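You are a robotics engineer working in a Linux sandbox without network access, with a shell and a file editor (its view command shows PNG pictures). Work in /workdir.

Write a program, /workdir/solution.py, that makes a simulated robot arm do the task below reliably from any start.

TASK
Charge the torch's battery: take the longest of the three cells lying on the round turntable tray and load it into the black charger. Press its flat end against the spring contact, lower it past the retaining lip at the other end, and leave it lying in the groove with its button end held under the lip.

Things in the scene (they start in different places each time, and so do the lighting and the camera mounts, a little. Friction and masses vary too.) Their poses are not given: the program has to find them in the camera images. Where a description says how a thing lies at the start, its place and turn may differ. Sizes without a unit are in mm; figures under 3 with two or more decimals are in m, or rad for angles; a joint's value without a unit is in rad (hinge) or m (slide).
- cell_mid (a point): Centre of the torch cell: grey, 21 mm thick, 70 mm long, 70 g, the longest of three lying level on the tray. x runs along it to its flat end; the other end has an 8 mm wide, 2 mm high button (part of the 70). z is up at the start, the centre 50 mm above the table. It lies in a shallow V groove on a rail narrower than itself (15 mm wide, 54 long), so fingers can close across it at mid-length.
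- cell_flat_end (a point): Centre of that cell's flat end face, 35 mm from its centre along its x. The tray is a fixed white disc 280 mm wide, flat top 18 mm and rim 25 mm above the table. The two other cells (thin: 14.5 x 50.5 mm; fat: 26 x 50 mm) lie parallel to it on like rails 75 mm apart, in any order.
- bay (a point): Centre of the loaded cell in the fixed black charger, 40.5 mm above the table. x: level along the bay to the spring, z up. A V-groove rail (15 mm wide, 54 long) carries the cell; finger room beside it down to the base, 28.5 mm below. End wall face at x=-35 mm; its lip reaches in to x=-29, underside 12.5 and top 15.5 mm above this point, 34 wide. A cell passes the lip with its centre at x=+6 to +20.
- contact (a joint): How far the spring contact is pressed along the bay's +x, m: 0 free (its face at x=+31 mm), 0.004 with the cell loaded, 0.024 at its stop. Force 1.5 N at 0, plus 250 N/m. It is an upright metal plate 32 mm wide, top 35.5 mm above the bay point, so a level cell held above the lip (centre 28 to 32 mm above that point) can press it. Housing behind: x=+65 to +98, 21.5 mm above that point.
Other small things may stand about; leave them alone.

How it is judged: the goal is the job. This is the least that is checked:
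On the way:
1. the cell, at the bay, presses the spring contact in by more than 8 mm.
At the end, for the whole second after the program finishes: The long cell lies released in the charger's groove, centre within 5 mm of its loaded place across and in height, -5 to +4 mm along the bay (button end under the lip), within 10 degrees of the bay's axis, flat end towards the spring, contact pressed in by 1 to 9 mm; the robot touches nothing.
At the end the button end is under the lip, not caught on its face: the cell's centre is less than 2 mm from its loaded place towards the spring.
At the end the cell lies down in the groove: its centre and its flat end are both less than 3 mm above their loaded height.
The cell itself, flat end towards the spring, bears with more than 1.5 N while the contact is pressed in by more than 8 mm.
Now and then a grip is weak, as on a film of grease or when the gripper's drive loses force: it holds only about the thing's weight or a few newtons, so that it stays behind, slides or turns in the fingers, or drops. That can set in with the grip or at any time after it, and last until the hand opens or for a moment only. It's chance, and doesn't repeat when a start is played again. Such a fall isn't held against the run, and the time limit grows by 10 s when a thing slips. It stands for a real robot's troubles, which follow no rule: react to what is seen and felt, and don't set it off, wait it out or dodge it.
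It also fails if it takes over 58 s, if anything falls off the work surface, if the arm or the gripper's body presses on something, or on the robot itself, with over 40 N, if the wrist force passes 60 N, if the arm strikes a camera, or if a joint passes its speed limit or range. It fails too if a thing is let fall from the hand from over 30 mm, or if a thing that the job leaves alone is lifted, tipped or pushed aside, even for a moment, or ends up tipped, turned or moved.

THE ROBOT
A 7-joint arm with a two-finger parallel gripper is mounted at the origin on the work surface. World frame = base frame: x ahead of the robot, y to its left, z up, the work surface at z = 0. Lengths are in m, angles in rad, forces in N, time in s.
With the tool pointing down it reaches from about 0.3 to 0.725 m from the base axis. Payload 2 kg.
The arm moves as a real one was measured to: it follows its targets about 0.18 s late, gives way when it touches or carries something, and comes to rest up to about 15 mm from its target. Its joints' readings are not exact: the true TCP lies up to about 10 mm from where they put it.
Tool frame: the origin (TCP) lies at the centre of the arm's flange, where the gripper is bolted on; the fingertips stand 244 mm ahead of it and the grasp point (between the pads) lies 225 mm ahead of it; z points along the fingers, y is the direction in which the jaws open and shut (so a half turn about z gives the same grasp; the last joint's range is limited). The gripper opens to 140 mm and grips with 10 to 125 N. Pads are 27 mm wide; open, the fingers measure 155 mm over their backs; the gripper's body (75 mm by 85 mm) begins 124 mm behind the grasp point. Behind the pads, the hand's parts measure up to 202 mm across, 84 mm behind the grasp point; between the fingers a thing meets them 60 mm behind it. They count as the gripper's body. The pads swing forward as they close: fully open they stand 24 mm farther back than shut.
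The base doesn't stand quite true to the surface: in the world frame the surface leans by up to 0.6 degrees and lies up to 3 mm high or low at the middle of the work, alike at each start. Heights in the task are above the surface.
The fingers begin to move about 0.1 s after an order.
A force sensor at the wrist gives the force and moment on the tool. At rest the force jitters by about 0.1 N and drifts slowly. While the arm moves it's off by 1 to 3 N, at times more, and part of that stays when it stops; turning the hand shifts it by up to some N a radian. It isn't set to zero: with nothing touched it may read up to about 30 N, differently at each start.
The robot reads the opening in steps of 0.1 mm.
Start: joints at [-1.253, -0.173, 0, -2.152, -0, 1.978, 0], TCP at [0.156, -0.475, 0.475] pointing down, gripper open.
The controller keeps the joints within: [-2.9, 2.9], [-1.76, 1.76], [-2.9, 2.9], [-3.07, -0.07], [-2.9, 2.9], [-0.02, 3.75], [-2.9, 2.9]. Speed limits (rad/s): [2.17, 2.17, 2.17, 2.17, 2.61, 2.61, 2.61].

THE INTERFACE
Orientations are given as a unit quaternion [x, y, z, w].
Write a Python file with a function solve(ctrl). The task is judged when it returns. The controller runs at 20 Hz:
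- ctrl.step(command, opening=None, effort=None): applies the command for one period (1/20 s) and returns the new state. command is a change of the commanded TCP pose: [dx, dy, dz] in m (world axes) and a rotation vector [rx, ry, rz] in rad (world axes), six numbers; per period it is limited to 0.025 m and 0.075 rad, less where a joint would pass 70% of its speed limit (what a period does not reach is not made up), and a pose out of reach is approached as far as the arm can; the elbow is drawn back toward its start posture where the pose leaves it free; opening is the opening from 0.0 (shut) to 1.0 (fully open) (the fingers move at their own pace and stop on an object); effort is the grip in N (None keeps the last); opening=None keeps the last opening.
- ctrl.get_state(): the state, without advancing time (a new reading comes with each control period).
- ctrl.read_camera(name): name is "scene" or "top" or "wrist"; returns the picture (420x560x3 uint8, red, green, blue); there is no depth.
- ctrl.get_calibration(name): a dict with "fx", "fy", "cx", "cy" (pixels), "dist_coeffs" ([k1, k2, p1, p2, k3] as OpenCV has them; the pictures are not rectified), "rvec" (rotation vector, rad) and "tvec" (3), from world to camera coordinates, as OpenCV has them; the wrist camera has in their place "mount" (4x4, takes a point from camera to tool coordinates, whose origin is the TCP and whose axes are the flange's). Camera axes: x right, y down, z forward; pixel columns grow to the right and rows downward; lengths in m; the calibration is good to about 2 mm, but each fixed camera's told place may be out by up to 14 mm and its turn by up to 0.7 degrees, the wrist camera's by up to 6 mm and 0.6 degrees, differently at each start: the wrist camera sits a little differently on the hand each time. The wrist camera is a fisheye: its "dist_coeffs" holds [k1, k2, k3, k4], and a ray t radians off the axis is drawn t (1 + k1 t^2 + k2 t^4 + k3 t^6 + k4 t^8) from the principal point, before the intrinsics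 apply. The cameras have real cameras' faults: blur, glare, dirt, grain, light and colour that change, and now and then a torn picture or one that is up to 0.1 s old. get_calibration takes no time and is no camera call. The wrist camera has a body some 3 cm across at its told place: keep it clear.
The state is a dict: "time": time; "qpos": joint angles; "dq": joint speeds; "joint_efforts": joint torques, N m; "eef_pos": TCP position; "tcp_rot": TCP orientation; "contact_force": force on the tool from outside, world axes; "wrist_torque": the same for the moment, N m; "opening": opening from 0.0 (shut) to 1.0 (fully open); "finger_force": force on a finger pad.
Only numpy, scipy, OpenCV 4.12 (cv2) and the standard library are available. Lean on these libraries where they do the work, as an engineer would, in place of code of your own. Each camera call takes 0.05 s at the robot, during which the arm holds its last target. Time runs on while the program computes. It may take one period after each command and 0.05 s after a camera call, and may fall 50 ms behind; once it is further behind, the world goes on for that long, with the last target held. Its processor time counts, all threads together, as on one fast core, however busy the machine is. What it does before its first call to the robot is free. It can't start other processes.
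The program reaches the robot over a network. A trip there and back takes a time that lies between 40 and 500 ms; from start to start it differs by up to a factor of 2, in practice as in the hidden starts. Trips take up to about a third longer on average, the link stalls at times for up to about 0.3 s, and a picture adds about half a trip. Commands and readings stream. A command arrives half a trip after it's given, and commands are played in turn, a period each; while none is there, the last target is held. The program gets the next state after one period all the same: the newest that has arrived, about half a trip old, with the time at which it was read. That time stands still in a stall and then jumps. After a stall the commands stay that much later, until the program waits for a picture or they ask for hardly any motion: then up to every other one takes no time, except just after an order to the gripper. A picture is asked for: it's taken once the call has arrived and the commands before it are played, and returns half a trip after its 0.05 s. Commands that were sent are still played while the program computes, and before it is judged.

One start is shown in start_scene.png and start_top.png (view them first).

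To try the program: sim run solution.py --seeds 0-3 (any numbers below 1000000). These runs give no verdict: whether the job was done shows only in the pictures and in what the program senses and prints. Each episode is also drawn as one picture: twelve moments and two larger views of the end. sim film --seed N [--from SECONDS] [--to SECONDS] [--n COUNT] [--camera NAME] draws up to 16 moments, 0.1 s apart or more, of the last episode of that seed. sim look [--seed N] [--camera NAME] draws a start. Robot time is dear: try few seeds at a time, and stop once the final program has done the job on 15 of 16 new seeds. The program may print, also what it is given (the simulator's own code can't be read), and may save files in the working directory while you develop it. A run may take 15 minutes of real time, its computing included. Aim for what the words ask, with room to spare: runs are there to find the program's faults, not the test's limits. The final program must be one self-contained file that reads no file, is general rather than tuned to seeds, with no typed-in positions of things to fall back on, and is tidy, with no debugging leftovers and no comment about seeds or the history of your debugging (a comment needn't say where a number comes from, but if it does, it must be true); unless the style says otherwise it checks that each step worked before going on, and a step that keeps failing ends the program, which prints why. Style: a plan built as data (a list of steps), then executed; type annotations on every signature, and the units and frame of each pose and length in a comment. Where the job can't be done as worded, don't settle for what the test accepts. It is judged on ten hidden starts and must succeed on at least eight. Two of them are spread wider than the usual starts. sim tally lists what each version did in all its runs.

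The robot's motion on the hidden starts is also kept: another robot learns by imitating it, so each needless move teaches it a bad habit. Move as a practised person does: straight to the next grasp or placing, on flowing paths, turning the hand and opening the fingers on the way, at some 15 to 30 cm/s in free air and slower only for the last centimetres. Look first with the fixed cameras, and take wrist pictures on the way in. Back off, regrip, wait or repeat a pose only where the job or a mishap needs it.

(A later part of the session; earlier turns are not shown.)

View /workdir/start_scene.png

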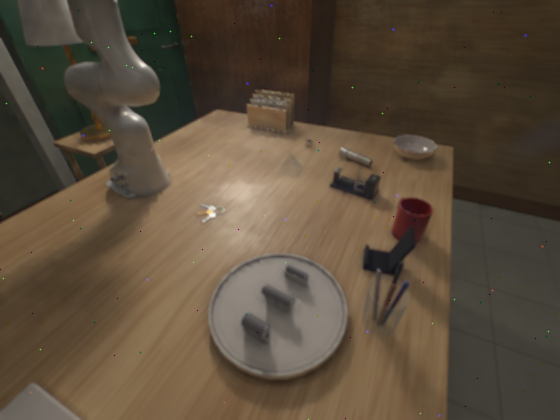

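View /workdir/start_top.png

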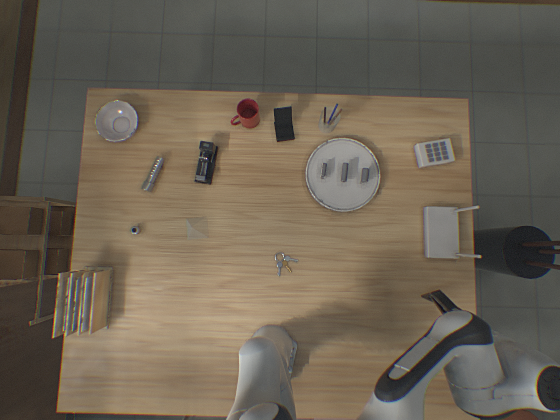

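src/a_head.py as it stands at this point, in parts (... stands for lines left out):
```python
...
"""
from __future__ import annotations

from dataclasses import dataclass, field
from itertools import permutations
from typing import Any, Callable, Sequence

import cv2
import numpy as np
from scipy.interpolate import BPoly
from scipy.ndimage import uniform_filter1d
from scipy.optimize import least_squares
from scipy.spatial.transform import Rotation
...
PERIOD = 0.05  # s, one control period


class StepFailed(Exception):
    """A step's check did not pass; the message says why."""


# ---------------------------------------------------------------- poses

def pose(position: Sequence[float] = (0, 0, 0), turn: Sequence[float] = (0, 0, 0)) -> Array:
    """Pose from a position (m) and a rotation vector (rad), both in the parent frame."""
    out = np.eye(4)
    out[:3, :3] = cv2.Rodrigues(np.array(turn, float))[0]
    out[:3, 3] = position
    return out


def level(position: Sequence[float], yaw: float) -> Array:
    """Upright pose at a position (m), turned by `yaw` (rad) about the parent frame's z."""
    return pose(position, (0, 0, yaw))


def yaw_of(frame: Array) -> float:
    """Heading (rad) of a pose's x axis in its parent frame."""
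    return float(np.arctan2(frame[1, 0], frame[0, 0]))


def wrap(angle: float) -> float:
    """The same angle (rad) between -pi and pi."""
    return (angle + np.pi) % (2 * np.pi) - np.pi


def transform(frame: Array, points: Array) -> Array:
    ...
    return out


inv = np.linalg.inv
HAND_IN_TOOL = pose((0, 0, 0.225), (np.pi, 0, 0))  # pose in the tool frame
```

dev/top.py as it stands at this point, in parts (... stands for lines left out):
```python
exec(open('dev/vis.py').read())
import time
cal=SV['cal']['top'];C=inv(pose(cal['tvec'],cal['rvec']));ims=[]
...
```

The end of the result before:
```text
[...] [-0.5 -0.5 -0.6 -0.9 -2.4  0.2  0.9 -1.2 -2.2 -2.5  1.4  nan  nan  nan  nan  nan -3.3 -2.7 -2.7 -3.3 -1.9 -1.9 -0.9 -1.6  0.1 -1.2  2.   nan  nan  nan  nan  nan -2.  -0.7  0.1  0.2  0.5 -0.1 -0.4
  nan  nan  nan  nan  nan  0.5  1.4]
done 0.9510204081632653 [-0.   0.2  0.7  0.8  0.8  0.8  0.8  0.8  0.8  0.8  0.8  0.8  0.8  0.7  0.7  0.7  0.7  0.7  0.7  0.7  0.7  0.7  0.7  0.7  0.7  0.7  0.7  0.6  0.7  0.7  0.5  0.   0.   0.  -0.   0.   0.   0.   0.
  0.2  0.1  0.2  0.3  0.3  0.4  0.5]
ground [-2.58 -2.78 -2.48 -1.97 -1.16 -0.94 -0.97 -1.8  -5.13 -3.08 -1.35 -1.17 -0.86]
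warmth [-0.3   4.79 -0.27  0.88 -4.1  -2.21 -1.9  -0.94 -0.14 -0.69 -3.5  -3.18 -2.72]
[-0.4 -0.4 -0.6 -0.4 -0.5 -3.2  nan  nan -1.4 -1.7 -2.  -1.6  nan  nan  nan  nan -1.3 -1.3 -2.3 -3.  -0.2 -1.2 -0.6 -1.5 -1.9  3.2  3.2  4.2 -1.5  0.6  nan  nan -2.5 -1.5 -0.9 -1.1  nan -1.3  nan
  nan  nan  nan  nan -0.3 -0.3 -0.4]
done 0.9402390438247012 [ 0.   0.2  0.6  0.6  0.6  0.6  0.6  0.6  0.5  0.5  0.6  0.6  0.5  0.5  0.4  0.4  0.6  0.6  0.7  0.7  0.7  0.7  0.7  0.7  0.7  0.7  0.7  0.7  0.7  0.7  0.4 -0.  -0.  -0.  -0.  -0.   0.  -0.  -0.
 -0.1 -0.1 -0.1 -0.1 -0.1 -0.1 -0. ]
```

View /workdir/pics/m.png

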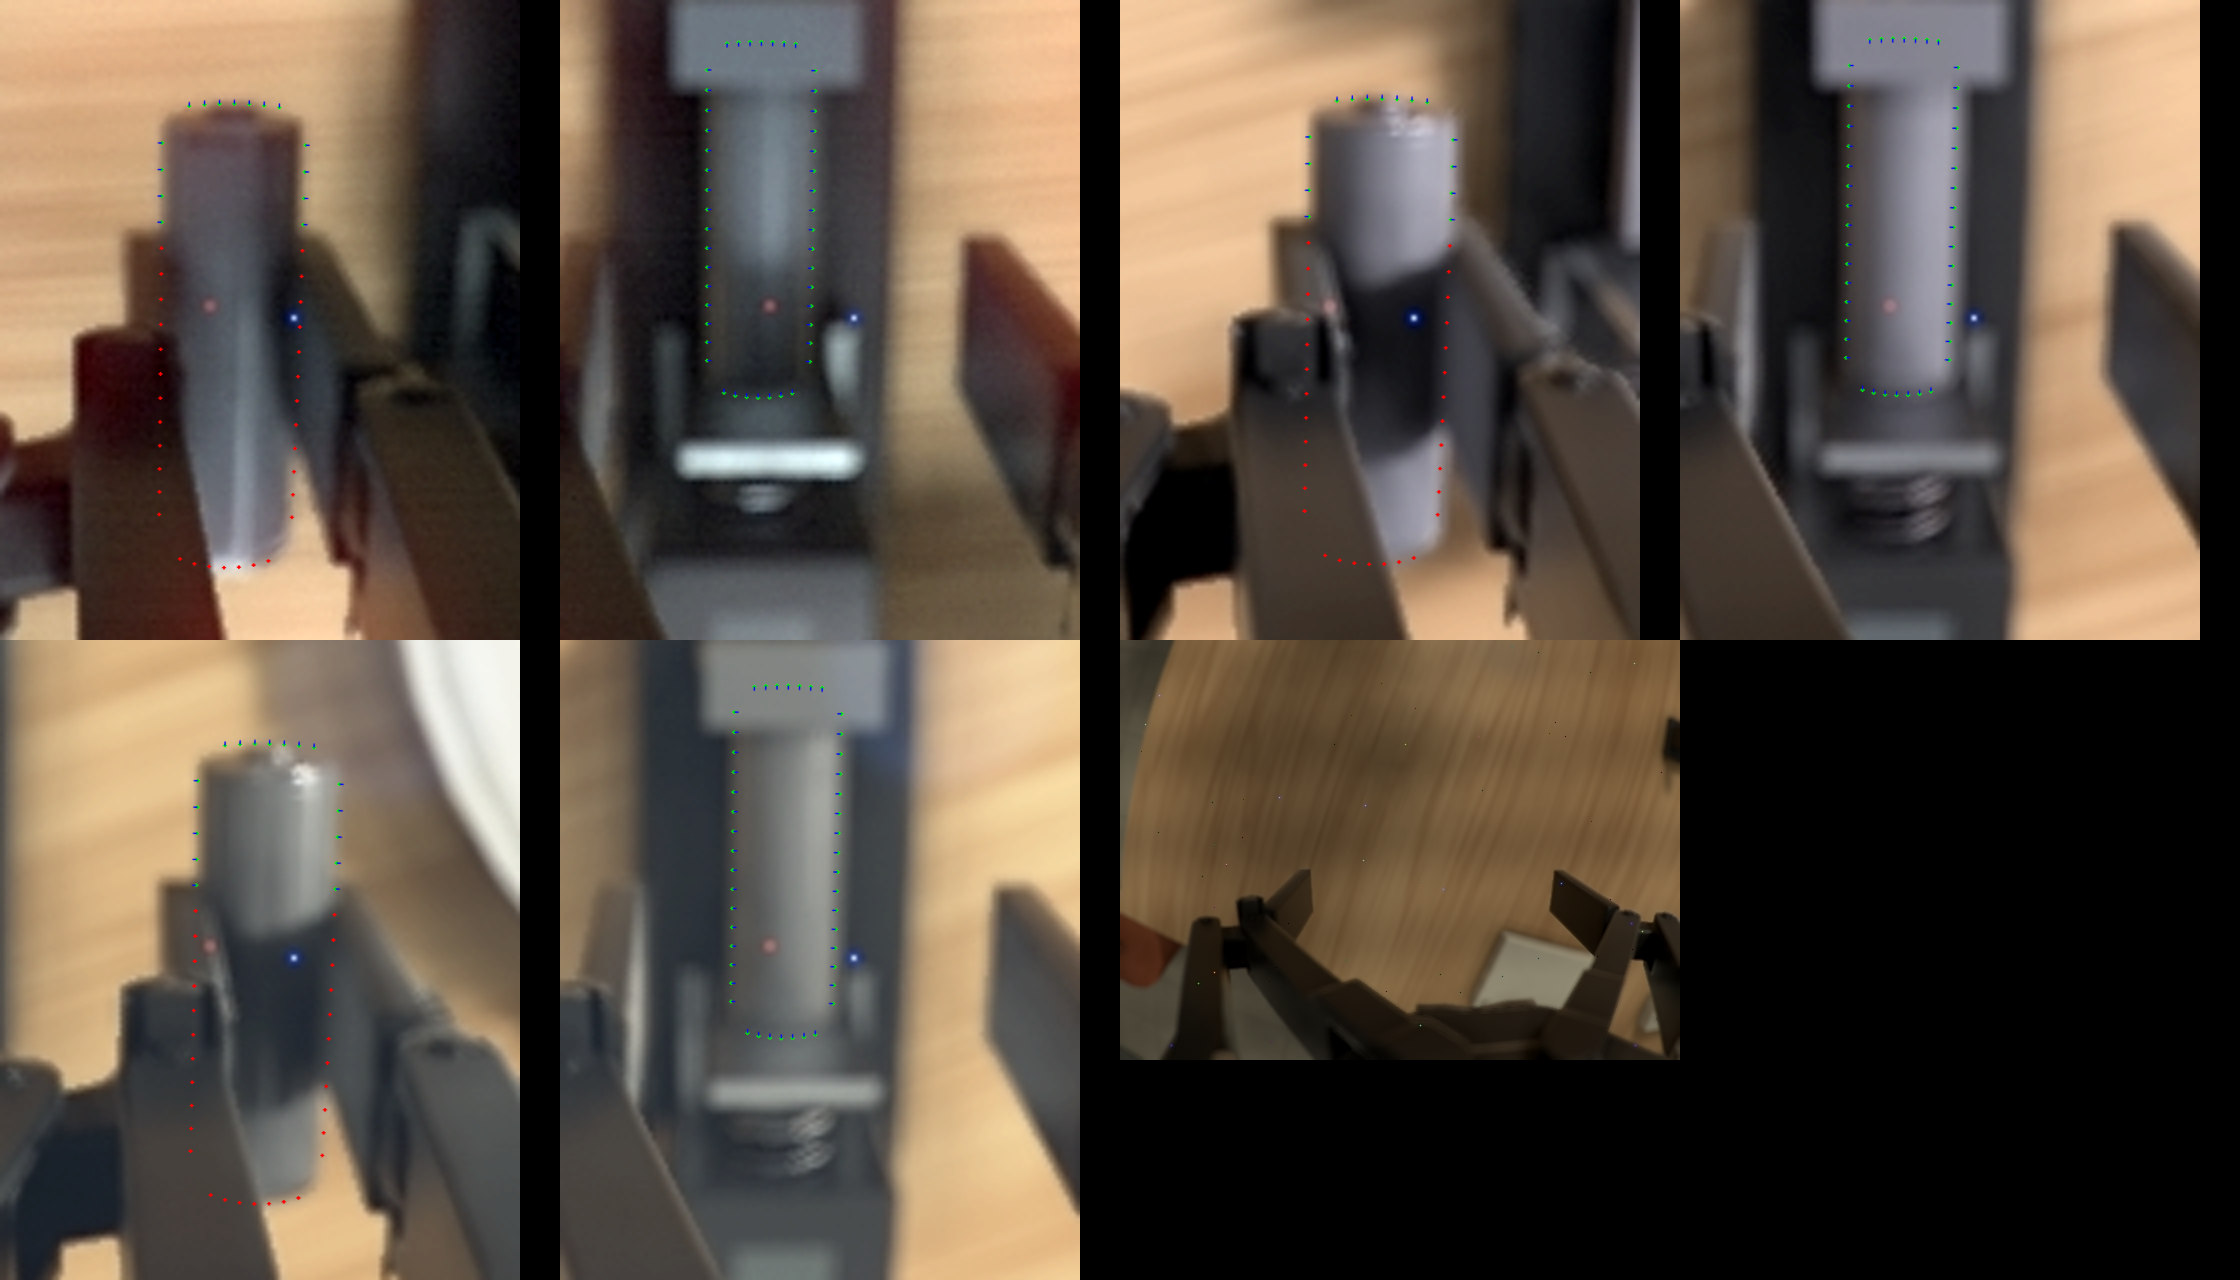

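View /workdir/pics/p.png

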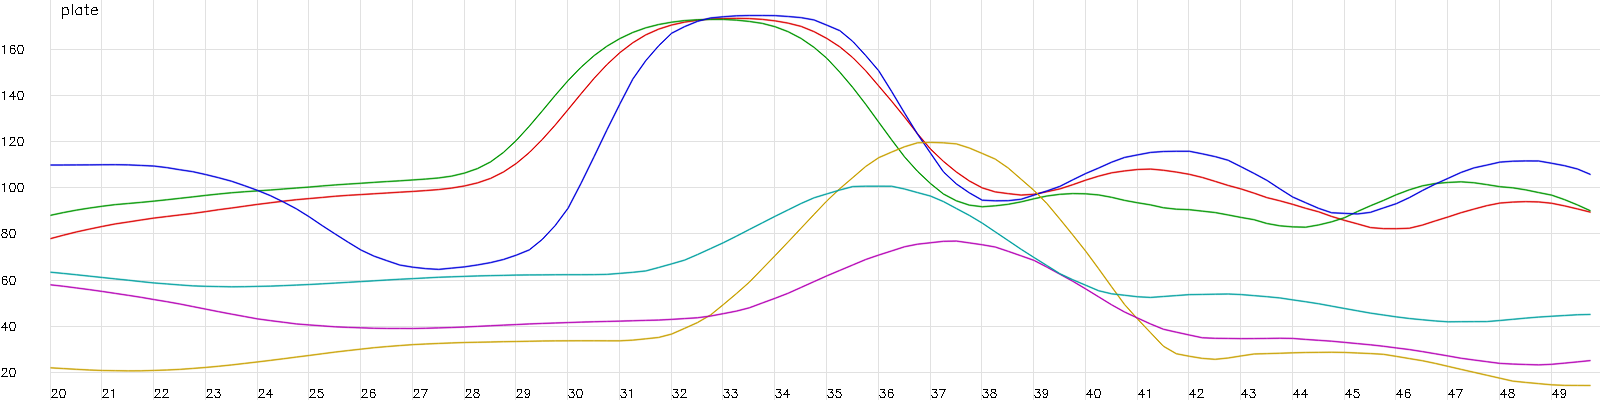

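```bash
cd /workdir; python3 - <<'E'
s=open('src/a_head.py').read()
s=s.replace('''class StepFailed(Exception):
    """A step's check did not pass; the message says why."""
''','''class StepFailed(Exception):
    """A step's check did not pass; the message says why."""


class GraspMissed(StepFailed):
    """The hand is empty and the cell should still be about where it lay."""


class CellLost(StepFailed):
    """The hand is empty and the cell's place is unknown."""


class CellAskew(StepFailed):
    """The cell is in the hand, but not as it must be for loading."""


class CellJammed(StepFailed):
    """The cell is in the charger, but not loaded."""
''').replace("from dataclasses","from collections import Counter\nfrom dataclasses")
s=s.replace('''def level(position: Sequence[float], yaw: float) -> Array:
    """Upright pose at a position (m), turned by `yaw` (rad) about the parent frame's z."""
    return pose(position, (0, 0, yaw))
''','''def level(position: Sequence[float], yaw: float) -> Array:
    """Upright pose at a position (m), turned by `yaw` (rad) about the parent frame's z."""
    return pose(position, (0, 0, yaw))


def turned(frame: Array, yaw: float) -> Array:
    """A pose turned by `yaw` (rad) about its own z."""
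    return frame @ level((0, 0, 0), yaw)


def raised(frame: Array, height: float) -> Array:
    """A pose moved up by `height` (m)."""
    return pose((0, 0, height)) @ frame
''')
s=s.replace('''def wrap(angle: float) -> float:
    """The same angle (rad) between -pi and pi."""
    return (angle + np.pi) % (2 * np.pi) - np.pi
''','''def bearing(frame: Array) -> float:
    """Direction (rad) in which a pose lies from the robot's base."""
    return float(np.arctan2(frame[1, 3], frame[0, 3]))


def wrist_angle(hand: Array) -> float:
    """How far (rad, -pi to pi) a hand pose's x is turned from pointing away from the base."""
    return (yaw_of(hand) - bearing(hand) + np.pi) % (2 * np.pi) - np.pi


def apart(first: Array, second: Array) -> float:
    """Level distance (m) between two poses."""
    return float(np.linalg.norm(first[:2, 3] - second[:2, 3]))
''').replace("\n\ninv = np.linalg.inv\nHAND_IN_TOOL","\n\nHAND_IN_TOOL").replace("import numpy as np\n","import numpy as np\nfrom numpy.linalg import inv\n")
open('src/a_head.py','w').write(s)

s=open('src/c_models.py').read()
s=s.replace("\n\nSIDE_EDGES, END_EDGES = 16, 7\n","").replace("FULL_OPENING = 140 * MM  # m\n","FULL_OPENING = 140 * MM  # m\nSIDE_EDGES, END_EDGES = 16, 7  # pieces of outline on each side and each end of a cell\n")
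s=s.replace("    back = 24 * (gap / FULL_OPENING) ** 2\n","    back = pad_retreat(gap) / MM\n")
s=s.replace('''def gripper_boxes(''','''def pad_retreat(gap: float) -> float:
    """How far (m) the pads stand behind their shut position when `gap` (m) apart."""
    return 24 * MM * (gap / FULL_OPENING) ** 2.4


def gripper_boxes(''')
s=s.replace('''    return joined(parts)
def rim''','''    return joined(parts)


def rim''')
open('src/c_models.py','w').write(s)

s=open('src/d_find.py').read()
s=s.replace("frame @ level((0, 0, 0), turn)","turned(frame, turn)").replace("centre @ level((0, 0, 0), yaws[np.argmax(rows)])","turned(centre, yaws[np.argmax(rows)])").replace("bay @ level((0, 0, 0), turn)","turned(bay, turn)").replace("rough @ level((0, 0, 0), turn)","turned(rough, turn)")
s=s.replace("count: int, apart: int)","count: int, spacing: int)").replace("are `apart` pixels","are `spacing` pixels").replace("pixel, apart, -1","pixel, spacing, -1")
s=s.replace("""    (score, _, pixel), = peaks(outline_response(area_plan(view, view.blue, TRAY_RIM, pitch), [disc]), 1, 1)
""","""    responses = outline_response(area_plan(view, view.blue, TRAY_RIM, pitch), [disc])
    score, _, pixel = peaks(responses, 1, 1)[0]
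""")
i=s.index("    fit = fit_edges(view, [(view.grey, 1.0)],");j=s.index("def find_row")
s=s[:i]+'''
    def model(x: Array) -> Edges:
        return pads.placed(told @ inv(told @ pose(x[:3], x[3:])))

    fits = []
    for depth in (0, -4 * MM, 4 * MM):
        guess = np.array([0, 0, depth, 0, 0, 0])
        fits.append(fit_edges(view, [(view.grey, 1.0)], model, guess, np.repeat([3 * MM, 0.005], 3),
                              best_shift(view, view.grey, model(guess), 18)[1], (8, 5, 3, 2.5)))
        if fits[-1].support > 0.95:
            break
    fit = max(fits, key=lambda fit: fit.support)
    return told @ pose(fit.values[:3], fit.values[3:]), fit.support


'''+s[j:]
s=s.replace("""    bay = best_placing(view, view.grey, [(turned(rough, turn), edges[::2]) for turn in turns],
                       1400 * doubt)[2]
""","""    options = [(turned(rough, turn), edges[::2]) for turn in turns]
    bay = best_placing(view, view.grey, options, doubt * WRIST_SCALE)[2]
""").replace("AREA = pose(","WRIST_SCALE = 1400  # pixels a metre, about, for what lies under the hovering hand\nAREA = pose(")
s+='''

def match_cell(view: View, image: Array, rough: Array, turns: Sequence[float],
               reach: float) -> tuple[float, Array]:
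    """Score and pose of the best dark, level cell within `reach` pixels of a rough pose.

    The ends weigh as much as the sides, which tells the cell from longer and shorter things.
    """
    edges = cell_edges(eye_in(view, rough))
    edges = joined([edges, edges[2 * SIDE_EDGES:]])
    score, _, cell = best_placing(view, image, [(turned(rough, turn), edges) for turn in turns], reach)
    return score, cell


def measure_cell(view: View, image: Array, rough: Array) -> tuple[Array, float]:
    """The pose of a cell that lies level near a rough pose, and how well it matches (to 1)."""
    score, cell = match_cell(view, image, rough, np.radians(np.arange(-20, 21, 5)), 40)
    edges = cell_edges(eye_in(view, cell))
    fit = fit_edges(view, [(image, 0.7)], lambda x: edges.placed(cell @ level((*x[:2], 0), x[2])),
                    np.zeros(3), np.array([3 * MM, 3 * MM, 0.07]), reaches=(4, 2.5))
    return cell @ level((*fit.values[:2], 0), fit.values[2]), score


def bar_places(view: View) -> list[Array]:
    """Poses on the table (z = 0) of the things in a picture that look most like the cell."""
    pitch, height = 3 * MM, 20 * MM
    yaws = np.radians(np.arange(-90, 90, 10))
    masks = [bar_mask(2 * CELL_HALF, 2 * CELL_RADIUS, yaw, pitch) for yaw in yaws]
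    responses = -outline_response(area_plan(view, view.ground, height, pitch), masks)
    v, u = np.mgrid[:responses.shape[1]:5, :responses.shape[2]:5]
    seen = view.sees(transform(AREA, np.c_[u.ravel() * pitch, v.ravel() * pitch,
                                           np.full(u.size, height)]))
    responses *= cv2.resize(seen.reshape(u.shape).astype(np.float32), responses.shape[:0:-1])
    return [AREA @ level((*pixel * pitch, 0), yaws[layer])
            for _, layer, pixel in peaks(responses, 14, 8)]


def end_offsets(view: View, cell: Array, end: float, across: Array) -> Array:
    """How far (m) the held cell's outline lies beyond one of its ends; nan where none is seen.

    `end` is that end's x and `across` are the y values to look at (m, cell frame).
    """
    bulge = np.sign(end) * np.sqrt(CELL_RADIUS ** 2 - across ** 2)
    points = transform(cell, np.c_[np.full(len(across), end), across, bulge])
    pixels = view.project(points)
    outwards = view.project(points + np.sign(end) * MM * cell[:3, 0]) - pixels
    scale = np.linalg.norm(outwards, axis=1)
    offsets, found = edge_offsets(view.ground, pixels, outwards / scale[:, None], 12)
    return np.where(found, offsets / scale * MM, np.nan)


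def median_seen(values: Array) -> float:
    """The median of the values that are not nan, or nan if under half of them are."""
    seen = values[~np.isnan(values)]
    return float(np.median(seen)) if 2 * len(seen) >= len(values) else np.nan


def check_held_cell(view: View, cell: Array) -> tuple[float, float, float]:
    """How far (m) the held cell's ends seem moved along its x, and how its near end juts (m).

    The wrist camera sees the near end whole and one side of the far end, between the fingers.
    """
    across = MM * np.arange(-7.5, 7.6, 0.75)
    near = end_offsets(view, cell, BUTTON - CELL_HALF, across)
    far = end_offsets(view, cell, CELL_HALF, MM * np.arange(3, 7.6, 0.75))
    shoulders = np.mean([median_seen(near[across < -5 * MM]), median_seen(near[across > 5 * MM])])
    jut = median_seen(near[abs(across) < 3.1 * MM]) - shoulders
    return -median_seen(near), median_seen(far), float(jut)


def cell_in_bay(view: View, bay: Array) -> float:
    """How clearly (to 1) both sides of a cell in the groove show against the black base."""
    edges = cell_edges(eye_in(view, bay))[:2 * SIDE_EDGES].placed(bay)
    pixels, normals = in_picture(view, edges)
    inside, outside = (sample(view.grey, (pixels + step * normals)[None]) for step in (-2.5, 3))
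    rise = ((inside - outside) / (inside + outside + 20)).reshape(2, -1)
    return float(np.tanh(6 * np.median(rise, axis=1)).min())


def contact_travel(view: View, bay: Array) -> float:
    """How far (m) the contact is pressed, from its plate's bright top edge; nan if unclear."""
    pitch, start, free = 0.25 * MM, 28 * MM, 33 * MM  # m: `free` is that edge's middle, unpressed
    strip = view.plan(view.grey, bay @ pose((start, -14 * MM, 35.5 * MM)), pitch, (100, 112))
    profile = uniform_filter1d(np.percentile(strip, 25, axis=0), 10)
    if profile.max() < 1.15 * np.median(profile):
        return np.nan
    return start + profile.argmax() * pitch - free
'''
open('src/d_find.py','w').write(s)

s=open('src/e_arm.py').read()
i=s.index("def path_through");j=s.index("class Arm")
s=s[:i]+'''def path_through(start: Array, end: Array, handles: Sequence[Array], speed: float,
                 last_speed: float, run_in: Array | None = None) -> list[Array]:
    """One hand pose a period along a Bezier curve between two poses, from rest to rest.

    `handles` are the curve's inner control points and `run_in` is a straight last stretch
    (m, world). The hand cruises at `speed` and slows to `last_speed` (m/s) for that stretch or
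    the last centimetre. It turns on the way, in the sense that its last joint allows.
    """
    run_in = np.zeros(3) if run_in is None else run_in
    control = np.array([start[:3, 3], *handles, end[:3, 3] - run_in])
    points = np.vstack([BPoly(control[:, None], [0, 1])(np.linspace(0, 1, 200)), end[:3, 3]])
    run = np.r_[0, np.cumsum(np.linalg.norm(np.diff(points, axis=0), axis=1) + 1e-7)]
    length, slow = run[-1], max(np.linalg.norm(run_in), 10 * MM)
    spin = wrist_angle(end) + bearing(end) - wrist_angle(start) - bearing(start)
    tilt = twist(level((0, 0, 0), spin) @ start, end)[3:]
    speed = min(speed, 0.75 * length / (abs(spin) + 1e-6))  # keeps the turn under 1.2 rad/s
    covered = [0.0]
    while covered[-1] < length:
        braking = np.sqrt(last_speed ** 2 + 2 * 0.5 * max(length - covered[-1] - slow, 0))
        covered.append(covered[-1] + PERIOD * min(speed, braking, 0.8 * PERIOD * len(covered)))
    covered = np.pad(np.minimum(covered, length), (1, 2), mode="edge")
    covered = uniform_filter1d(covered, 5, mode="nearest")
    spots = np.array([np.interp(covered, run, axis) for axis in points.T]).T
    shares = np.sin(np.minimum(covered / (length - np.linalg.norm(run_in)), 1) * np.pi / 2)
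    unturned = pose(-start[:3, 3]) @ start
    return [pose(spot, share * tilt) @ level((0, 0, 0), share * spin) @ unturned
            for spot, share in zip(spots, shares)]


'''+s[j:]
s=s.replace("self.offsets = np.zeros(7)  # rad","self.offsets = JOINT_OFFSETS  # rad")
s=s.replace("FORCE_LIMIT = 25.0    # N; more than this on the hand stops any move\n","""# Measured with the wrist camera, and refined during the job: the true joint angles less their
# readings (rad), how far they may be out, and the table's lean (rotation vector, rad, world).
JOINT_OFFSETS = np.array([0, 0, -0.003, -0.007, 0.025, 0, -0.01])
OFFSET_SPREAD = np.array([0.003, 0.003, 0.003, 0.004, 0.01, 0.008, 0.006])
TABLE_LEAN = pose(turn=(0.008, 0.005, 0))
""")
s=s.replace('''    def picture(self''','''    def brake(self) -> None:
        """Bring a move that is broken off to rest smoothly."""
        stride = twist(self.tool_at(self.goals[-2]) @ HAND_IN_TOOL, self.goal)
        for share in np.linspace(1, 0, int(np.linalg.norm(stride[:3]) / (2.5 * MM)) + 2)[1:-1]:
            self.step(twisted(self.goal, share * stride))

    def picture(self''')
open('src/e_arm.py','w').write(s)
E
cat > src/f_job.py <<'E'


# ---------------------------------------------------------------- the job

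GRIP_FORCE = 60.0        # N
CELL_WEIGHT = 0.7        # N
FORCE_LIMIT = 25.0       # N on the hand, at which any move is given up
TIP_REACH = 19 * MM      # m from the grasp point down to the shut fingertips
WRIST_RANGE = 2.5        # rad either way that `wrist_angle` may take
HOVER = 70 * MM          # m above a grasp or a release, from where the wrist camera looks
CRUISE, NEAR = 0.27, 0.16  # m/s, in free air and over the things
UP = np.array([0.0, 0, 1])

# Places of the cell's centre (m, bay frame).
LOOK_PLACE = MM * np.array([-22, 75, 70])  # y is on the side from which the hand comes
LINE_UP_X, TOUCH_X, PRESSED_X = -12 * MM, -4 * MM, 14 * MM
PRESS_Z = 32 * MM
BUTTON_DOWN = 0.01  # rad of pitch, which helps the button end under the lip

# The best-seen point of each fixed thing (m, in its own frame).
MARKS = {"tray": MM * np.array([0, 0, 35]), "bay": MM * np.array([-37, 0, 15.5])}


def spring_force(x: float) -> float:
    """The contact's push (N) on a cell whose centre is at `x` (m, bay frame)."""
    travel = max(x - TOUCH_X, 0)
    return min(750 * travel, 1.5) + 250 * travel


@dataclass
class Grip:
    """A way to hold the cell."""
    held: Array   # the cell's pose in the hand frame
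    width: float  # m: the cell's size between the pads
    gap: float    # m between the pads on the way down


@dataclass
class Sighting:
    """A fixed thing's mark in a wrist picture."""
    thing: str
    readings: Array  # rad, joints
    point: Array     # m, camera frame


def fit_sightings(sightings: Sequence[Sighting], mount: Array) -> tuple[Array, dict[str, Array]]:
    """Joint offsets (rad) and marks (m, world) that agree best with all the sightings."""
    first = {seen.thing: transform(kinematics(seen.readings + JOINT_OFFSETS)[0] @ mount, seen.point)
             for seen in sightings}

    def unpack(x: Array) -> tuple[Array, dict[str, Array]]:
        marks = np.array(list(first.values())) + MM * x[7:].reshape(-1, 3)
        return JOINT_OFFSETS + OFFSET_SPREAD * x[:7], dict(zip(first, marks))

    def misfits(x: Array) -> Array:
        offsets, marks = unpack(x)
        rows = [x[:7]]
        for seen in sightings:
            camera = kinematics(seen.readings + offsets)[0] @ mount
            error = transform(inv(camera), marks[seen.thing]) - seen.point
            ray = seen.point / np.linalg.norm(seen.point)
            rows += [(error - error @ ray * ray) / (0.5 * MM), [error @ ray / (2 * MM)]]
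        return np.concatenate(rows)

    return unpack(least_squares(misfits, np.zeros(7 + 3 * len(first)), method="lm", xtol=1e-2).x)


class Job:
    """What is known of the scene, and the actions that the plan's steps call."""

    start_view: View  # the top camera's first picture
    mount: Array      # the wrist camera's pose in the tool frame
    tray: Tray
    bay: Array        # pose
    cell: Array       # pose in which the cell last lay, or from which it fell
    grip: Grip

    def __init__(self, ctrl: Any) -> None:
        self.arm = Arm(ctrl)
        self.calibrations = {name: ctrl.get_calibration(name) for name in ("top", "wrist")}
        self.sightings: list[Sighting] = []
        self.holding = False
        self.dropped = False           # whether the cell has fallen, and so may have swapped ends
        self.put_backs = 0
        self.ruled_out: list[Array] = []  # poses where the cell was sought in vain

    # ------------------------------------------------------------ seeing

    def top_view(self) -> View:
        """Take a picture with the top camera."""
        calibration = self.calibrations["top"]
        camera = inv(pose(calibration["tvec"], calibration["rvec"]))
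        return View(self.arm.picture("top"), calibration, camera)

    def wrist_view(self) -> View:
        """Take a picture with the wrist camera, noting what the hand hides."""
        rgb = self.arm.picture("wrist")
        tool = self.arm.tool_at(self.arm.state["qpos"])
        view = View(rgb, self.calibrations["wrist"], tool @ self.mount)
        view.blocks.append((tool, gripper_boxes(self.arm.gap)))
        if self.holding:
            view.blocks.append((self.arm.hand @ self.grip.held, cell_box()))
        return view

    def look_for(self, name: str, measure: Callable[[View], tuple[Any, float]], enough: float,
                 failure: type[StepFailed] = StepFailed) -> tuple[View, Any]:
        """A wrist picture and what `measure` makes of it; a poor picture is taken again."""
        for _ in range(3):
            view = self.wrist_view()
            result, quality = measure(view)
            note('  look',name,quality*100) #DEV
            if quality >= enough:
                return view, result
        raise failure(f"the wrist camera does not show {name}")

    def sighted(self, thing: str, view: View, frame: Array) -> None:
        """Take in a fixed thing's pose as just measured, and refine the joint offsets with it."""
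        point = transform(inv(view.camera) @ frame, MARKS[thing])
        self.sightings.append(Sighting(thing, np.array(self.arm.state["qpos"]), point))
        self.arm.offsets, marks = fit_sightings(self.sightings, self.mount)
        frames = {"tray": self.tray.frame, "bay": self.bay, thing: frame}
        for name, mark in marks.items():
            frames[name] = turned(pose(mark) @ TABLE_LEAN, yaw_of(frames[name])) @ pose(-MARKS[name])
        note('  sighted',thing,(self.arm.offsets-JOINT_OFFSETS)*1e3,frames[thing][:3,3]*1e3,twist(frame,frames[thing])[:3]*1e3) #DEV
        if "bay" not in marks:  # the top camera errs about alike for both things
            bay = self.bay[:2, 3] + frames["tray"][:2, 3] - self.tray.frame[:2, 3]
            self.tray.frame = frames["tray"]
            frames["bay"] = self.on_table(level((*bay, 0), yaw_of(self.bay)), BAY_HEIGHT)
        self.tray.frame, self.bay = frames["tray"], frames["bay"]

    # ------------------------------------------------------------ the lie of the land

    def on_table(self, frame: Array, height: float) -> Array:
        """The pose with the same place and heading that stands `height` (m) above the table."""
        out = turned(pose(frame[:3, 3]) @ TABLE_LEAN, yaw_of(frame))
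        return raised(out, height - transform(inv(self.tray.frame), out[:3, 3])[2])

    def heights(self, points: Array) -> Array:
        """Height (m above the table) of the tray, rails, other cells and charger at world points."""
        x, y, _ = transform(inv(self.tray.frame), points).T
        radius = np.hypot(x, y)
        tops = np.select([radius < TRAY_RADIUS - 9 * MM, radius < TRAY_RADIUS], [TRAY_FLOOR, TRAY_RIM])
        for which, slot in enumerate(self.tray.slots):
            half_width, top = (CELL_SIZES[which, 0], 66 * MM) if which else (7.5 * MM, 42 * MM)
            tops[(abs(x) < 27 * MM) & (abs(y - slot * RAIL_SPACING) < half_width)] = top
        in_bay = transform(inv(self.bay), points)[:, None, :2]
        over = np.all((in_bay > CHARGER_BOXES[:, 0, :2]) & (in_bay < CHARGER_BOXES[:, 1, :2]), axis=2)
        return np.maximum(tops, (over * (CHARGER_BOXES[:, 1, 2] + BAY_HEIGHT)).max(axis=1))

    def on_rail(self, cell: Array) -> bool:
        """Whether a pose lies along our cell's rail on the tray."""
        local = inv(self.tray.cell()) @ cell
        return bool(abs(local[0, 3]) < 30 * MM and abs(local[1, 3]) < 7 * MM and abs(local[1, 0]) < 0.25)

    def resting(self, cell: Array) -> Array:
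        """The pose of a cell that lies at this place and heading on whatever is there."""
        if self.on_rail(cell):
            return self.on_table(cell, RAIL_HEIGHT)
        if apart(cell, self.tray.frame) < TRAY_RADIUS:
            return self.on_table(cell, TRAY_FLOOR + CELL_RADIUS)
        return self.on_table(cell, CELL_RADIUS + min(self.heights(cell[None, :3, 3])[0], 12 * MM))

    def backdrop(self, view: View, cell: Array) -> Array:
        """The version of a picture in which a cell lying at that pose stands out darkest."""
        if apart(cell, self.tray.frame) < TRAY_RADIUS:
            return view.grey
        return np.sqrt(view.ground) * view.warmth ** 2 / 2000

    def choose_grip(self) -> Grip:
        """Across the lying cell if the wrist and the neighbours allow, else by its ends."""
        depth = 13 * MM if self.on_rail(self.cell) else 7.5 * MM  # fingertips under the cell's centre
        tip_height = transform(inv(self.tray.frame), self.cell[:3, 3])[2] - depth

        def grip(yaw: float, shift: float, width: float, room: float) -> Grip:
            held = level((shift, 0, depth - TIP_REACH + pad_retreat(width)), yaw)
            return Grip(held, width, width + room)

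        def hindrance(option: Grip) -> float:
            hand = self.cell @ inv(option.held)
            x, y = np.meshgrid(np.linspace(-14 * MM, 14 * MM, 7),
                               np.linspace(option.width / 2, option.gap / 2 + 8 * MM, 6))
            pads = np.c_[np.tile(x.ravel(), 2), np.r_[y.ravel(), -y.ravel()], np.zeros(2 * x.size)]
            blocked = np.mean(self.heights(transform(hand, pads)) > tip_height)
            return blocked + 10 * (abs(wrist_angle(hand)) > WRIST_RANGE)

        options = [grip(0, 0, 2 * CELL_RADIUS, room) for room in (26 * MM, 12 * MM)]
        end_turns = sorted((np.pi / 2, -np.pi / 2), key=lambda yaw: max(
            abs(wrist_angle(turned(place, -yaw))) for place in (self.cell, self.tray.cell())))
        options += [grip(end_turns[0], shift, 2 * CELL_HALF, 18 * MM) for shift in (0, 8 * MM, -8 * MM)]
        return min(options, key=hindrance)

    # ------------------------------------------------------------ moving

    def hand_for(self, x: float, y: float, z: float) -> Array:
        """The hand's pose that puts the held cell's centre at a place (m, bay frame)."""
        return self.bay @ pose((x, y, z), (0, -BUTTON_DOWN, 0)) @ inv(self.grip.held)

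    def cell_place(self, hand: Array) -> Array:
        """Where (m, bay frame) a hand pose puts the held cell's centre."""
        return (inv(self.bay) @ hand @ self.grip.held)[:3, 3]

    def follow(self, path: Sequence[Array], load: Callable[[Array], Array] | None = None,
               until: Callable[[], bool] | None = None, learn: bool = True,
               limit: float = FORCE_LIMIT) -> bool:
        """Follow hand poses, watching the grip and the force; True if `until` ended the move.

        `load` gives for a pose the force (N, world axes) that the hand must exert there.
        """
        arm = self.arm
        for hand in path:
            arm.load = self.holding * CELL_WEIGHT * UP + (load(hand) if load else 0)
            arm.step(hand, learn)
            if self.holding and arm.gap < self.grip.width - 9 * MM:
                self.lose_cell()
            if np.linalg.norm(arm.force) > limit:
                arm.load = np.zeros(3)
                for retreat in path_through(arm.goal, raised(arm.hand, 15 * MM), [], NEAR, 0.1):
                    arm.step(retreat, False)
                raise (CellAskew if self.holding else GraspMissed)("the hand met an obstacle")
            if until and until():
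                return True
        return False

    def lose_cell(self) -> None:
        """Stop, now that the fingers have shut on nothing, and say where the cell should be."""
        place = self.arm.hand @ self.grip.held
        self.holding = False
        self.arm.brake()
        if apart(place, self.cell) < 20 * MM:
            raise GraspMissed("the cell stayed behind")
        self.cell = place
        raise CellLost("the cell slipped out of the fingers")

    def travel(self, hand: Array, run_in: Array | None = None, last_speed: float = 0.08) -> None:
        """Arc over the things on the table to a hand pose, and let the arm settle there."""
        start = self.arm.goal
        rise = min(apart(start, hand), 0.12)
        handles = [start[:3, 3] + UP * np.clip(0.17 - start[2, 3], 0, rise + 0.04),
                   hand[:3, 3] + UP * np.clip(0.14 - hand[2, 3], rise / 6, 0.1)]
        self.follow(path_through(start, hand, handles, CRUISE, last_speed, run_in) + [hand] * 3)

    def hover_over_cell(self) -> None:
        """Go to where the wrist camera sees the lying cell between the open fingers."""
        self.grip = self.choose_grip()
        self.arm.set_gap(max(75 * MM, self.grip.gap + 20 * MM))
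        self.travel(raised(self.cell @ inv(self.grip.held), HOVER))

    def close_fingers(self) -> None:
        """Order the grip and keep still while the fingers close."""
        self.arm.set_gap(0, GRIP_FORCE)
        self.follow([self.arm.goal] * 6)

    def grip_is_good(self) -> bool:
        """Whether the fingers press firmly on something of the cell's size."""
        return (abs(self.arm.gap - self.grip.width + 3 * MM) < 5 * MM
                and self.arm.state["finger_force"] > GRIP_FORCE / 3)

    def confirm_grip(self, failure: type[StepFailed]) -> None:
        """Go on as soon as the readings show the cell gripped; let go if they do not."""
        if not (self.grip_is_good()
                or self.follow([self.arm.goal] * (self.arm.lag + 6), until=self.grip_is_good)):
            self.open_fingers(self.grip.gap)
            raise failure("the fingers did not close firmly on the cell")
        self.holding = True

    def open_fingers(self, gap: float) -> None:
        """Let go, opening to `gap` (m), and stop leaning on what was touched."""
        self.holding = False
        self.arm.set_gap(gap)
        self.follow([self.arm.goal] * 4, learn=False)

    # ------------------------------------------------------------ the steps

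    def survey(self) -> None:
        """Find the tray and the charger from above, and the wrist camera's place on the hand."""
        self.start_view = self.top_view()
        asked = self.arm.state["time"]
        rgb = self.arm.picture("wrist")
        trip = (self.arm.state["time"] - asked - PERIOD) / 1.5  # s, there and back
        self.arm.lag = int(np.clip(round(min(trip, asked - PERIOD) / PERIOD + 1.5), 2, 13))
        self.mount, support = measure_mount(rgb, self.calibrations["wrist"])
        note('  mount',support*100,self.arm.lag) #DEV
        if support < 0.7:
            raise StepFailed("the wrist camera does not show the fingers")
        self.tray, self.bay = spot_tray(self.start_view), spot_charger(self.start_view)
        self.cell = self.tray.cell()

    def reach_over_tray(self) -> None:
        """Go over the longest cell and measure it, with the tray, from close by."""
        self.hover_over_cell()
        view, tray = self.look_for(
            "the tray", lambda view: measure_tray(view, find_row(view, self.tray), range(3)), 0.55)
        self.tray.slots, self.tray.slides = tray.slots, tray.slides
        self.sighted("tray", view, tray.frame)
        self.cell = self.tray.cell()

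    def grasp(self) -> None:
        """Come down round the cell and grip it."""
        arm = self.arm
        self.grip = self.choose_grip()
        hand = self.cell @ inv(self.grip.held)
        arm.tare()
        arm.set_gap(self.grip.gap)
        handles = [hand[:3, 3] + UP * (HOVER - 5 * MM)] * (1 + (apart(arm.goal, hand) > 35 * MM))
        self.follow(path_through(arm.goal, hand, handles, NEAR, 0.06, -20 * MM * UP), limit=12)
        self.close_fingers()
        if len(self.sightings) == 1:  # a second sighting of the tray shows how the hand leans
            view = self.wrist_view()
            tray, support = measure_tray(view, self.tray, (1, 2))
            note('  look tray again',support*100) #DEV
            if support > 0.55:
                self.sighted("tray", view, tray.frame)
                self.cell = self.tray.cell()
        self.confirm_grip(GraspMissed)
        x, y, z, _, pitch, _ = twist(np.eye(4), inv(arm.hand) @ turned(self.cell, -yaw_of(self.grip.held)))
        self.grip.held = turned(pose((x, 0, z), (0, pitch, 0)), yaw_of(self.grip.held))
        note('  held',np.array([x,y,z,pitch])*1e3,arm.gap*1e3) #DEV

    def carry(self) -> None:
        """Bring the cell beside the bay, measure the bay, and check how the cell sits."""
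        if self.grip.width > 2 * CELL_RADIUS:
            raise CellAskew("the cell could only be taken by its ends")
        side = np.copysign(1, self.cell_place(self.arm.goal)[1])
        self.travel(self.hand_for(*LOOK_PLACE * (1, side, 1)))
        view, bay = self.look_for(
            "the charger", lambda view: measure_bay(view, self.bay, 22 * MM, 1.5 * MM), 0.5)
        near, far, jut = check_held_cell(view, view.blocks[-1][0])
        note('  in hand',np.array([near,far,jut])*1e3,'bay moved',twist(self.bay,bay)*1e3) #DEV
        self.sighted("bay", view, bay)
        allowed = 2.5 * MM * (1 + self.put_backs)
        if not self.grip_is_good():
            raise CellAskew("the grip has lost its force")
        if not abs(near) < allowed or abs(far) > allowed:
            self.grip.held = pose((np.nan_to_num(near), 0, 0)) @ self.grip.held
            raise CellAskew("the cell has moved in the fingers")
        if jut < (0.3 * MM if self.dropped else 0.1 * MM):
            self.grip.held = turned(self.grip.held, np.pi)
            raise CellAskew("the cell is held flat end backwards")

    def spring_load(self, hand: Array) -> Array:
        """The force (N, world axes) with which the hand must meet the spring at a pose."""
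        return spring_force(self.cell_place(hand)[0]) * self.bay[:3, 0]

    def push(self) -> float:
        """The felt force (N) of the spring on the held cell."""
        return float(-self.arm.force @ self.bay[:3, 0])

    def press(self) -> None:
        """Swing the cell into line above the lip and press the contact in with its flat end."""
        arm = self.arm

        def zero_before_touch() -> bool:
            if self.cell_place(arm.hand)[0] < TOUCH_X - 4 * MM and np.linalg.norm(arm.force) < 3:
                arm.tare()
            return False

        arm.tare()
        pressed = self.hand_for(PRESSED_X, 0, PRESS_Z)
        handles = [self.hand_for(*place)[:3, 3] for place in
                   ((LOOK_PLACE[0], 0, PRESS_Z + 22 * MM), (LOOK_PLACE[0], 0, PRESS_Z))]
        path = path_through(arm.goal, pressed, handles, NEAR, 0.045,
                            (PRESSED_X - LINE_UP_X) * self.bay[:3, 0])
        self.follow(path + [pressed] * 3, self.spring_load, zero_before_touch)
        view = self.wrist_view()
        bay, support = measure_bay(view, self.bay, 4 * MM, 1 * MM)
        note('  pressed',support*100,twist(self.bay,bay)*1e3,self.cell_place(arm.hand)*1e3,arm.force@self.bay[:3,:3]) #DEV
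        if support > 0.6:
            self.sighted("bay", view, bay)
        shortfall = spring_force(PRESSED_X) - self.push()
        if shortfall > 2.2:
            back = self.hand_for(LINE_UP_X, 0, PRESS_Z + 10 * MM)
            self.follow(path_through(arm.goal, back, [], NEAR, 0.08))
            self.grip.held = pose((-min(shortfall / 250, 15 * MM), 0, 0)) @ self.grip.held
            raise CellAskew("the cell did not press the contact in")

    def lower(self) -> None:
        """Keep the contact pressed and lower the cell past the lip until it meets the groove."""
        arm = self.arm
        bottom = self.hand_for(PRESSED_X, 0, -7 * MM)
        handles = [self.hand_for(PRESSED_X, 0, PRESS_Z - 6 * MM)[:3, 3]] * 2
        path = path_through(arm.goal, bottom, handles, 0.06, 0.025) + [bottom] * (arm.lag + 6)
        landed = self.follow(path, lambda hand: self.spring_load(hand) - 1.5 * UP,
                             lambda: arm.force[2] > 4.5)
        height = self.cell_place(arm.hand)[2]
        note('  lowered',landed,self.cell_place(arm.hand)*1e3,arm.force@self.bay[:3,:3],self.bay[:3,3]*1e3,self.tray.frame[:3,3]*1e3) #DEV
        if height > 12 * MM:
            raise CellAskew("the cell did not pass the lip")
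        if not landed or height > 5 * MM or self.push() < 3:
            raise CellJammed("the cell did not come down level in the groove")

    def slide_home(self) -> None:
        """Bear down lightly and go back with the spring until the button end is under the lip."""
        arm = self.arm
        height = self.cell_place(arm.hand)[2]
        home = self.hand_for(-3 * MM, 0, height - 1 * MM)
        path = path_through(arm.goal, home, [], 0.05, 0.035) + [home] * (arm.lag + 6)
        arrived = self.follow(path, lambda hand: self.spring_load(hand) - 3 * UP - self.bay[:3, 0],
                              lambda: self.cell_place(arm.hand)[0] < 2.5 * MM, learn=False)
        note('  home',arrived,self.cell_place(arm.hand)*1e3,self.cell_place(arm.goal)*1e3,arm.force@self.bay[:3,:3]) #DEV
        if not arrived:
            raise CellJammed("the button end caught on the lip")

    def release(self) -> None:
        """Let go, lift the hand clear, and see that the cell lies loaded."""
        arm = self.arm
        note('  release',self.cell_place(arm.hand)*1e3) #DEV
        self.open_fingers(60 * MM)
        above = self.hand_for(0, 0, HOVER)
        self.follow(path_through(arm.goal, above, [], 0.2, 0.12) + [above] * 3)
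        view, bay = self.look_for(
            "the charger", lambda view: measure_bay(view, self.bay, 4 * MM, 1 * MM), 0.5)
        self.cell = bay
        travel = contact_travel(view, bay)
        note('  final',cell_in_bay(view,bay)*100,travel*1e3,arm.state['time']) #DEV
        if cell_in_bay(view, bay) < 0.15 and not travel > 2 * MM:
            raise CellLost("the cell is not in the charger")
        if abs(travel - 4 * MM) > 2.8 * MM:
            raise CellJammed("the contact does not stand where a loaded cell holds it")

    # ------------------------------------------------------------ the remedies

    def likely_cell(self, view: View) -> tuple[float, Array]:
        """Score and pose of the best cell in a picture that is not there in the first top one."""
        best = (0.0, self.cell)
        for place in bar_places(view):
            rough = self.resting(place)
            score, cell = match_cell(view, self.backdrop(view, rough), rough,
                                     np.radians([-5, 0, 5]), 9 if view.fisheye else 3)
            known = [self.tray.cell(1), self.tray.cell(2), self.bay, *self.ruled_out]
            if min(apart(cell, other) for other in known) < 18 * MM:
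                continue
            if apart(cell, self.tray.frame) > TRAY_RADIUS:
                before = self.start_view
                score -= max(match_cell(before, self.backdrop(before, cell), cell, [0], 6)[0] - 0.2, 0)
            note('   cand',score*100,cell[:3,3]*1e3,np.degrees(yaw_of(cell))) #DEV
            best = max(best, (score, self.resting(cell)), key=lambda option: option[0])
        return best

    def search(self) -> None:
        """Rise over the place where the cell was lost and look for it."""
        self.dropped = True
        self.arm.set_gap(FULL_OPENING)
        heading = yaw_of(self.cell)
        lookout = level((*self.cell[:2, 3], 0.2), yaw_of(self.arm.goal))
        self.travel(lookout)
        view = self.wrist_view()
        score, cell = self.likely_cell(view)
        if score < 0.45 and apart(lookout, self.bay) < 0.15:
            bay, support = measure_bay(view, self.bay, 22 * MM, 1.5 * MM)
            note('  in bay?',support*100,cell_in_bay(view,bay)*100,contact_travel(view,bay)*1e3) #DEV
            if support > 0.5 and (cell_in_bay(view, bay) > 0.3 or contact_travel(view, bay) > 2 * MM):
                self.sighted("bay", view, bay)
                raise CellJammed("the cell has fallen into the charger")
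        if score < 0.3:
            score, cell = self.likely_cell(self.top_view())
        if score < 0.2:
            raise StepFailed("neither the wrist nor the top camera shows the cell")
        if not 0.28 < np.hypot(*cell[:2, 3]) < REACH:
            raise StepFailed("the cell has rolled out of reach")
        self.cell = turned(cell, np.pi * (np.cos(yaw_of(cell) - heading) < 0))

    def reach_again(self) -> None:
        """Go over the cell where it should now lie and measure it."""
        self.hover_over_cell()
        try:
            _, cell = self.look_for("the cell", lambda view: measure_cell(
                view, self.backdrop(view, self.cell), self.cell), 0.28, CellLost)
        except CellLost:
            self.ruled_out.append(self.cell)
            raise
        self.ruled_out.clear()
        self.cell = self.resting(cell)
        note('  cell',self.cell[:3,3]*1e3,np.degrees(yaw_of(cell)),self.on_rail(cell)) #DEV

    def take_out(self) -> None:
        """Grip the cell afresh where it sits in the charger and draw it from under the lip."""
        arm = self.arm
        if self.holding:
            self.open_fingers(40 * MM)
        self.grip = Grip(pose((0, 0, 13 * MM - TIP_REACH)), 2 * CELL_RADIUS, 44 * MM)
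        arm.set_gap(self.grip.gap)
        hand = self.hand_for(2 * MM, 0, 3 * MM)
        if np.linalg.norm(self.cell_place(arm.goal)) > 40 * MM:
            self.travel(hand, -30 * MM * UP, 0.06)
        else:
            self.follow(path_through(arm.goal, hand, [], 0.06, 0.04))
        self.cell = self.bay
        self.close_fingers()
        self.confirm_grip(CellLost)
        clear = self.hand_for(12 * MM, 0, 3 * MM)
        self.follow(path_through(arm.goal, clear, [], 0.05, 0.04), self.spring_load, learn=False)
        self.follow(path_through(arm.goal, raised(clear, 45 * MM), [], 0.1, 0.1),
                    self.spring_load, learn=False)

    def put_back(self) -> None:
        """Lay the cell on its rail, which levels it, flat end forwards if the wrist allows."""
        arm = self.arm
        rail = self.tray.frame @ rail_place(0, self.tray.slots[0])
        if abs(wrist_angle(rail @ inv(self.grip.held))) > WRIST_RANGE:
            rail = turned(rail, np.pi)
        hand = rail @ inv(self.grip.held)
        self.travel(raised(hand, 25 * MM))
        arm.tare()
        path = path_through(arm.goal, raised(hand, -22 * MM), [], 0.035, 0.035)
        self.follow(path + path[-1:] * arm.lag, until=lambda: arm.force[2] > 3)
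        note('  put',twist(hand,arm.hand)*1e3,arm.force) #DEV
        self.follow(path_through(arm.goal, arm.hand, [], 0.08, 0.08), learn=False)
        self.open_fingers(self.grip.width + 10 * MM)
        self.follow(path_through(arm.goal, raised(hand, HOVER / 2), [], NEAR, NEAR))
        self.cell = rail
        self.put_backs += 1


# ---------------------------------------------------------------- the plan

@dataclass(frozen=True)
class Step:
    """One step of the plan. Its action checks its own outcome and raises `StepFailed`."""
    name: str
    action: Callable[[Job], None]


LOADING = [
    Step("grasp the cell", Job.grasp),
    Step("carry it to the charger", Job.carry),
    Step("press the contact", Job.press),
    Step("lower it past the lip", Job.lower),
    Step("slide it under the lip", Job.slide_home),
    Step("let go and check", Job.release),
]
PLAN = [Step("survey the table", Job.survey), Step("reach over the tray", Job.reach_over_tray), *LOADING]

# What replaces the rest of the plan after each kind of mishap; any other failed step is repeated.
RELOADING = [Step("reach for the cell again", Job.reach_again), *LOADING]
PUT_BACK = Step("lay the cell back on its rail", Job.put_back)
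REMEDIES = {
    GraspMissed: RELOADING,
    CellLost: [Step("search for the cell", Job.search), *RELOADING],
    CellAskew: [PUT_BACK, *RELOADING],
    CellJammed: [Step("take the cell out", Job.take_out), PUT_BACK, *RELOADING],
}
MOST_FAILURES = 4  # of one step


def solve(ctrl: Any) -> None:
    """Run the plan, with a remedy for each mishap, until it is done or a step keeps failing."""
    job, pending = Job(ctrl), list(PLAN)
    failures: Counter[str] = Counter()
    while pending:
        step = pending[0]
        try:
            step.action(job)
            pending = pending[1:]
        except StepFailed as failure:
            print(f"Could not {step.name}: {failure}.")
            failures[step.name] += 1
            if failures[step.name] == MOST_FAILURES:
                print(f"Giving up: this step has failed {MOST_FAILURES} times.")
                return
            pending = REMEDIES.get(type(failure), pending)
    print("The cell is loaded.")
E
python3 - <<'E'
s=open('/workdir/src/e_arm.py').read()
s=s.replace("""        self.state = self.ctrl.get_state()
        self.goals =""","""        self.state = self.ctrl.get_state()
        self.forces = self.forces[-1:] + [np.array(self.state["contact_force"])] * 2
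        self.goals =""")
open('/workdir/src/e_arm.py','w').write(s)
E
cat > dev/wrap.py <<'E'

def note(*a): print(*[np.round(x,1) if isinstance(x,(np.ndarray,float,np.floating)) else x for x in a])
import pickle,time,traceback
_solve=solve;REC=[];J=[]
_wv=Job.wrist_view;_tv=Job.top_view;_st=Arm.step;_in=Job.__init__
def _init(s,c): _in(s,c);J.append(s)
def _snap(s,v,tag):
    REC.append(dict(tag=tag,step=CUR[0],rgb=v.rgb,camera=v.camera,blocks=v.blocks,state=s.arm.state,offsets=s.arm.offsets,**{k:(lambda x:(x.frame,x.slots,x.slides) if k=='tray' else x.held if k=='grip' else x)(getattr(s,k)) for k in('tray','bay','cell','grip','mount') if hasattr(s,k)}));return v
def _step(s,h,l=True):
    HOOK(J[0]);_st(s,h,l);REC.append(dict(tag='step',step=CUR[0],goal=h,hand=s.hand,state=s.state,force=s.force,cmd=s.commanded))
Job.__init__=_init;Job.wrist_view=lambda s:_snap(s,_wv(s),'wrist');Job.top_view=lambda s:_snap(s,_tv(s),'top');Arm.step=_step
CUR=['',0]
def _named(st):
    a=st.action
    def f(j): CUR[:]=[st.name,len(REC)];a(j)
    object.__setattr__(st,'action',f)
for _s in {id(x):x for l in [PLAN,*REMEDIES.values()] for x in l}.values(): _named(_s)
def HOOK(j): pass
def solve(ctrl):
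    try: _solve(ctrl)
    except Exception: print(traceback.format_exc())
    finally:
        fn='/workdir/data/r_%d.pkl'%int(time.time()*1000);pickle.dump(dict(cal=J[0].calibrations,rec=REC),open(fn,'wb'));print(fn)
E
cat > build.sh <<'E'
cd /workdir; cat src/*.py | grep -v '#DEV' > solution.py; cat src/*.py dev/wrap.py $1 > dev/dbg.py
E
sh build.sh; cat > dev/t.py <<'E'
exec(open('dev/vis.py').read())
cal=SV['cal']['wrist'];print([round(measure_mount(look('wrist',s),cal)[1],2) for s in range(40)])
for f in sorted(glob.glob('data/n_*'))[-3:]:
    d=pickle.load(open(f,'rb'));R={r['tag']:r for r in d['rec']}
    r=R['look'];v=View(r['rgb'],cal,r['camera']);C=r['tool']@HAND_IN_TOOL@r['held'];print(np.array(check_held_cell(v,C))*1e3)
    v.blocks=[(r['tool'],gripper_boxes(.017))];B=measure_bay(v,r['bay'],.022,.0015)[0];print(' empty',cell_in_bay(v,B),contact_travel(v,B))
    r=R['done'];v=View(r['rgb'],cal,r['camera']);v.blocks=[(r['tool'],gripper_boxes(r['state']['opening']*.14))];B,s=measure_bay(v,r['bay'],.003,.001);print(' full',cell_in_bay(v,B),contact_travel(v,B))
PIC={p[0]:p for p in SV['pics'][:-2]};M=measure_mount(PIC['start'][2],cal)[0]
for n in('b200','b140','b115','bfwd'):
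    T=kinematics(PIC[n][4]['qpos']+JOINT_OFFSETS)[0];v=View(PIC[n][2],cal,T@M);v.blocks=[(T,gripper_boxes(.056))];B=measure_bay(v,level((.475,-.176,.042),.19),.015,.002)[0];print(' empty',cell_in_bay(v,B),contact_travel(v,B))
E
python3 dev/t.py
```

```text
[0.97, 1.0, 1.0, 1.0, 1.0, 1.0, 1.0, 1.0, 1.0, 1.0, 0.99, 1.0, 1.0, 0.99, 1.0, 1.0, 1.0, 1.0, 1.0, 1.0, 0.95, 1.0, 1.0, 1.0, 0.87, 1.0, 1.0, 1.0, 1.0, 1.0, 1.0, 0.94, 1.0, 1.0, 0.99, 1.0, 1.0, 1.0, 1.0, 1.0]
[0.45 0.46 1.19]
 empty -0.18606802821159363 0.0017500000000000016
 full 0.8184413313865662 0.004249999999999997
[0.05 0.74 0.86]
 empty 0.07178962230682373 0.0005000000000000004
 full 0.956279993057251 0.004499999999999997
[ 1.56 -0.25  3.11]
 empty 0.24096617102622986 -0.0010000000000000009
 full 0.8454480171203613 0.003250000000000003
 empty 0.9018125534057617 0.0007500000000000007
 empty 0.8842508792877197 0.0002500000000000002
 empty 0.8746721744537354 -0.0002500000000000002
 empty 0.8656902313232422 0.0007500000000000007
```

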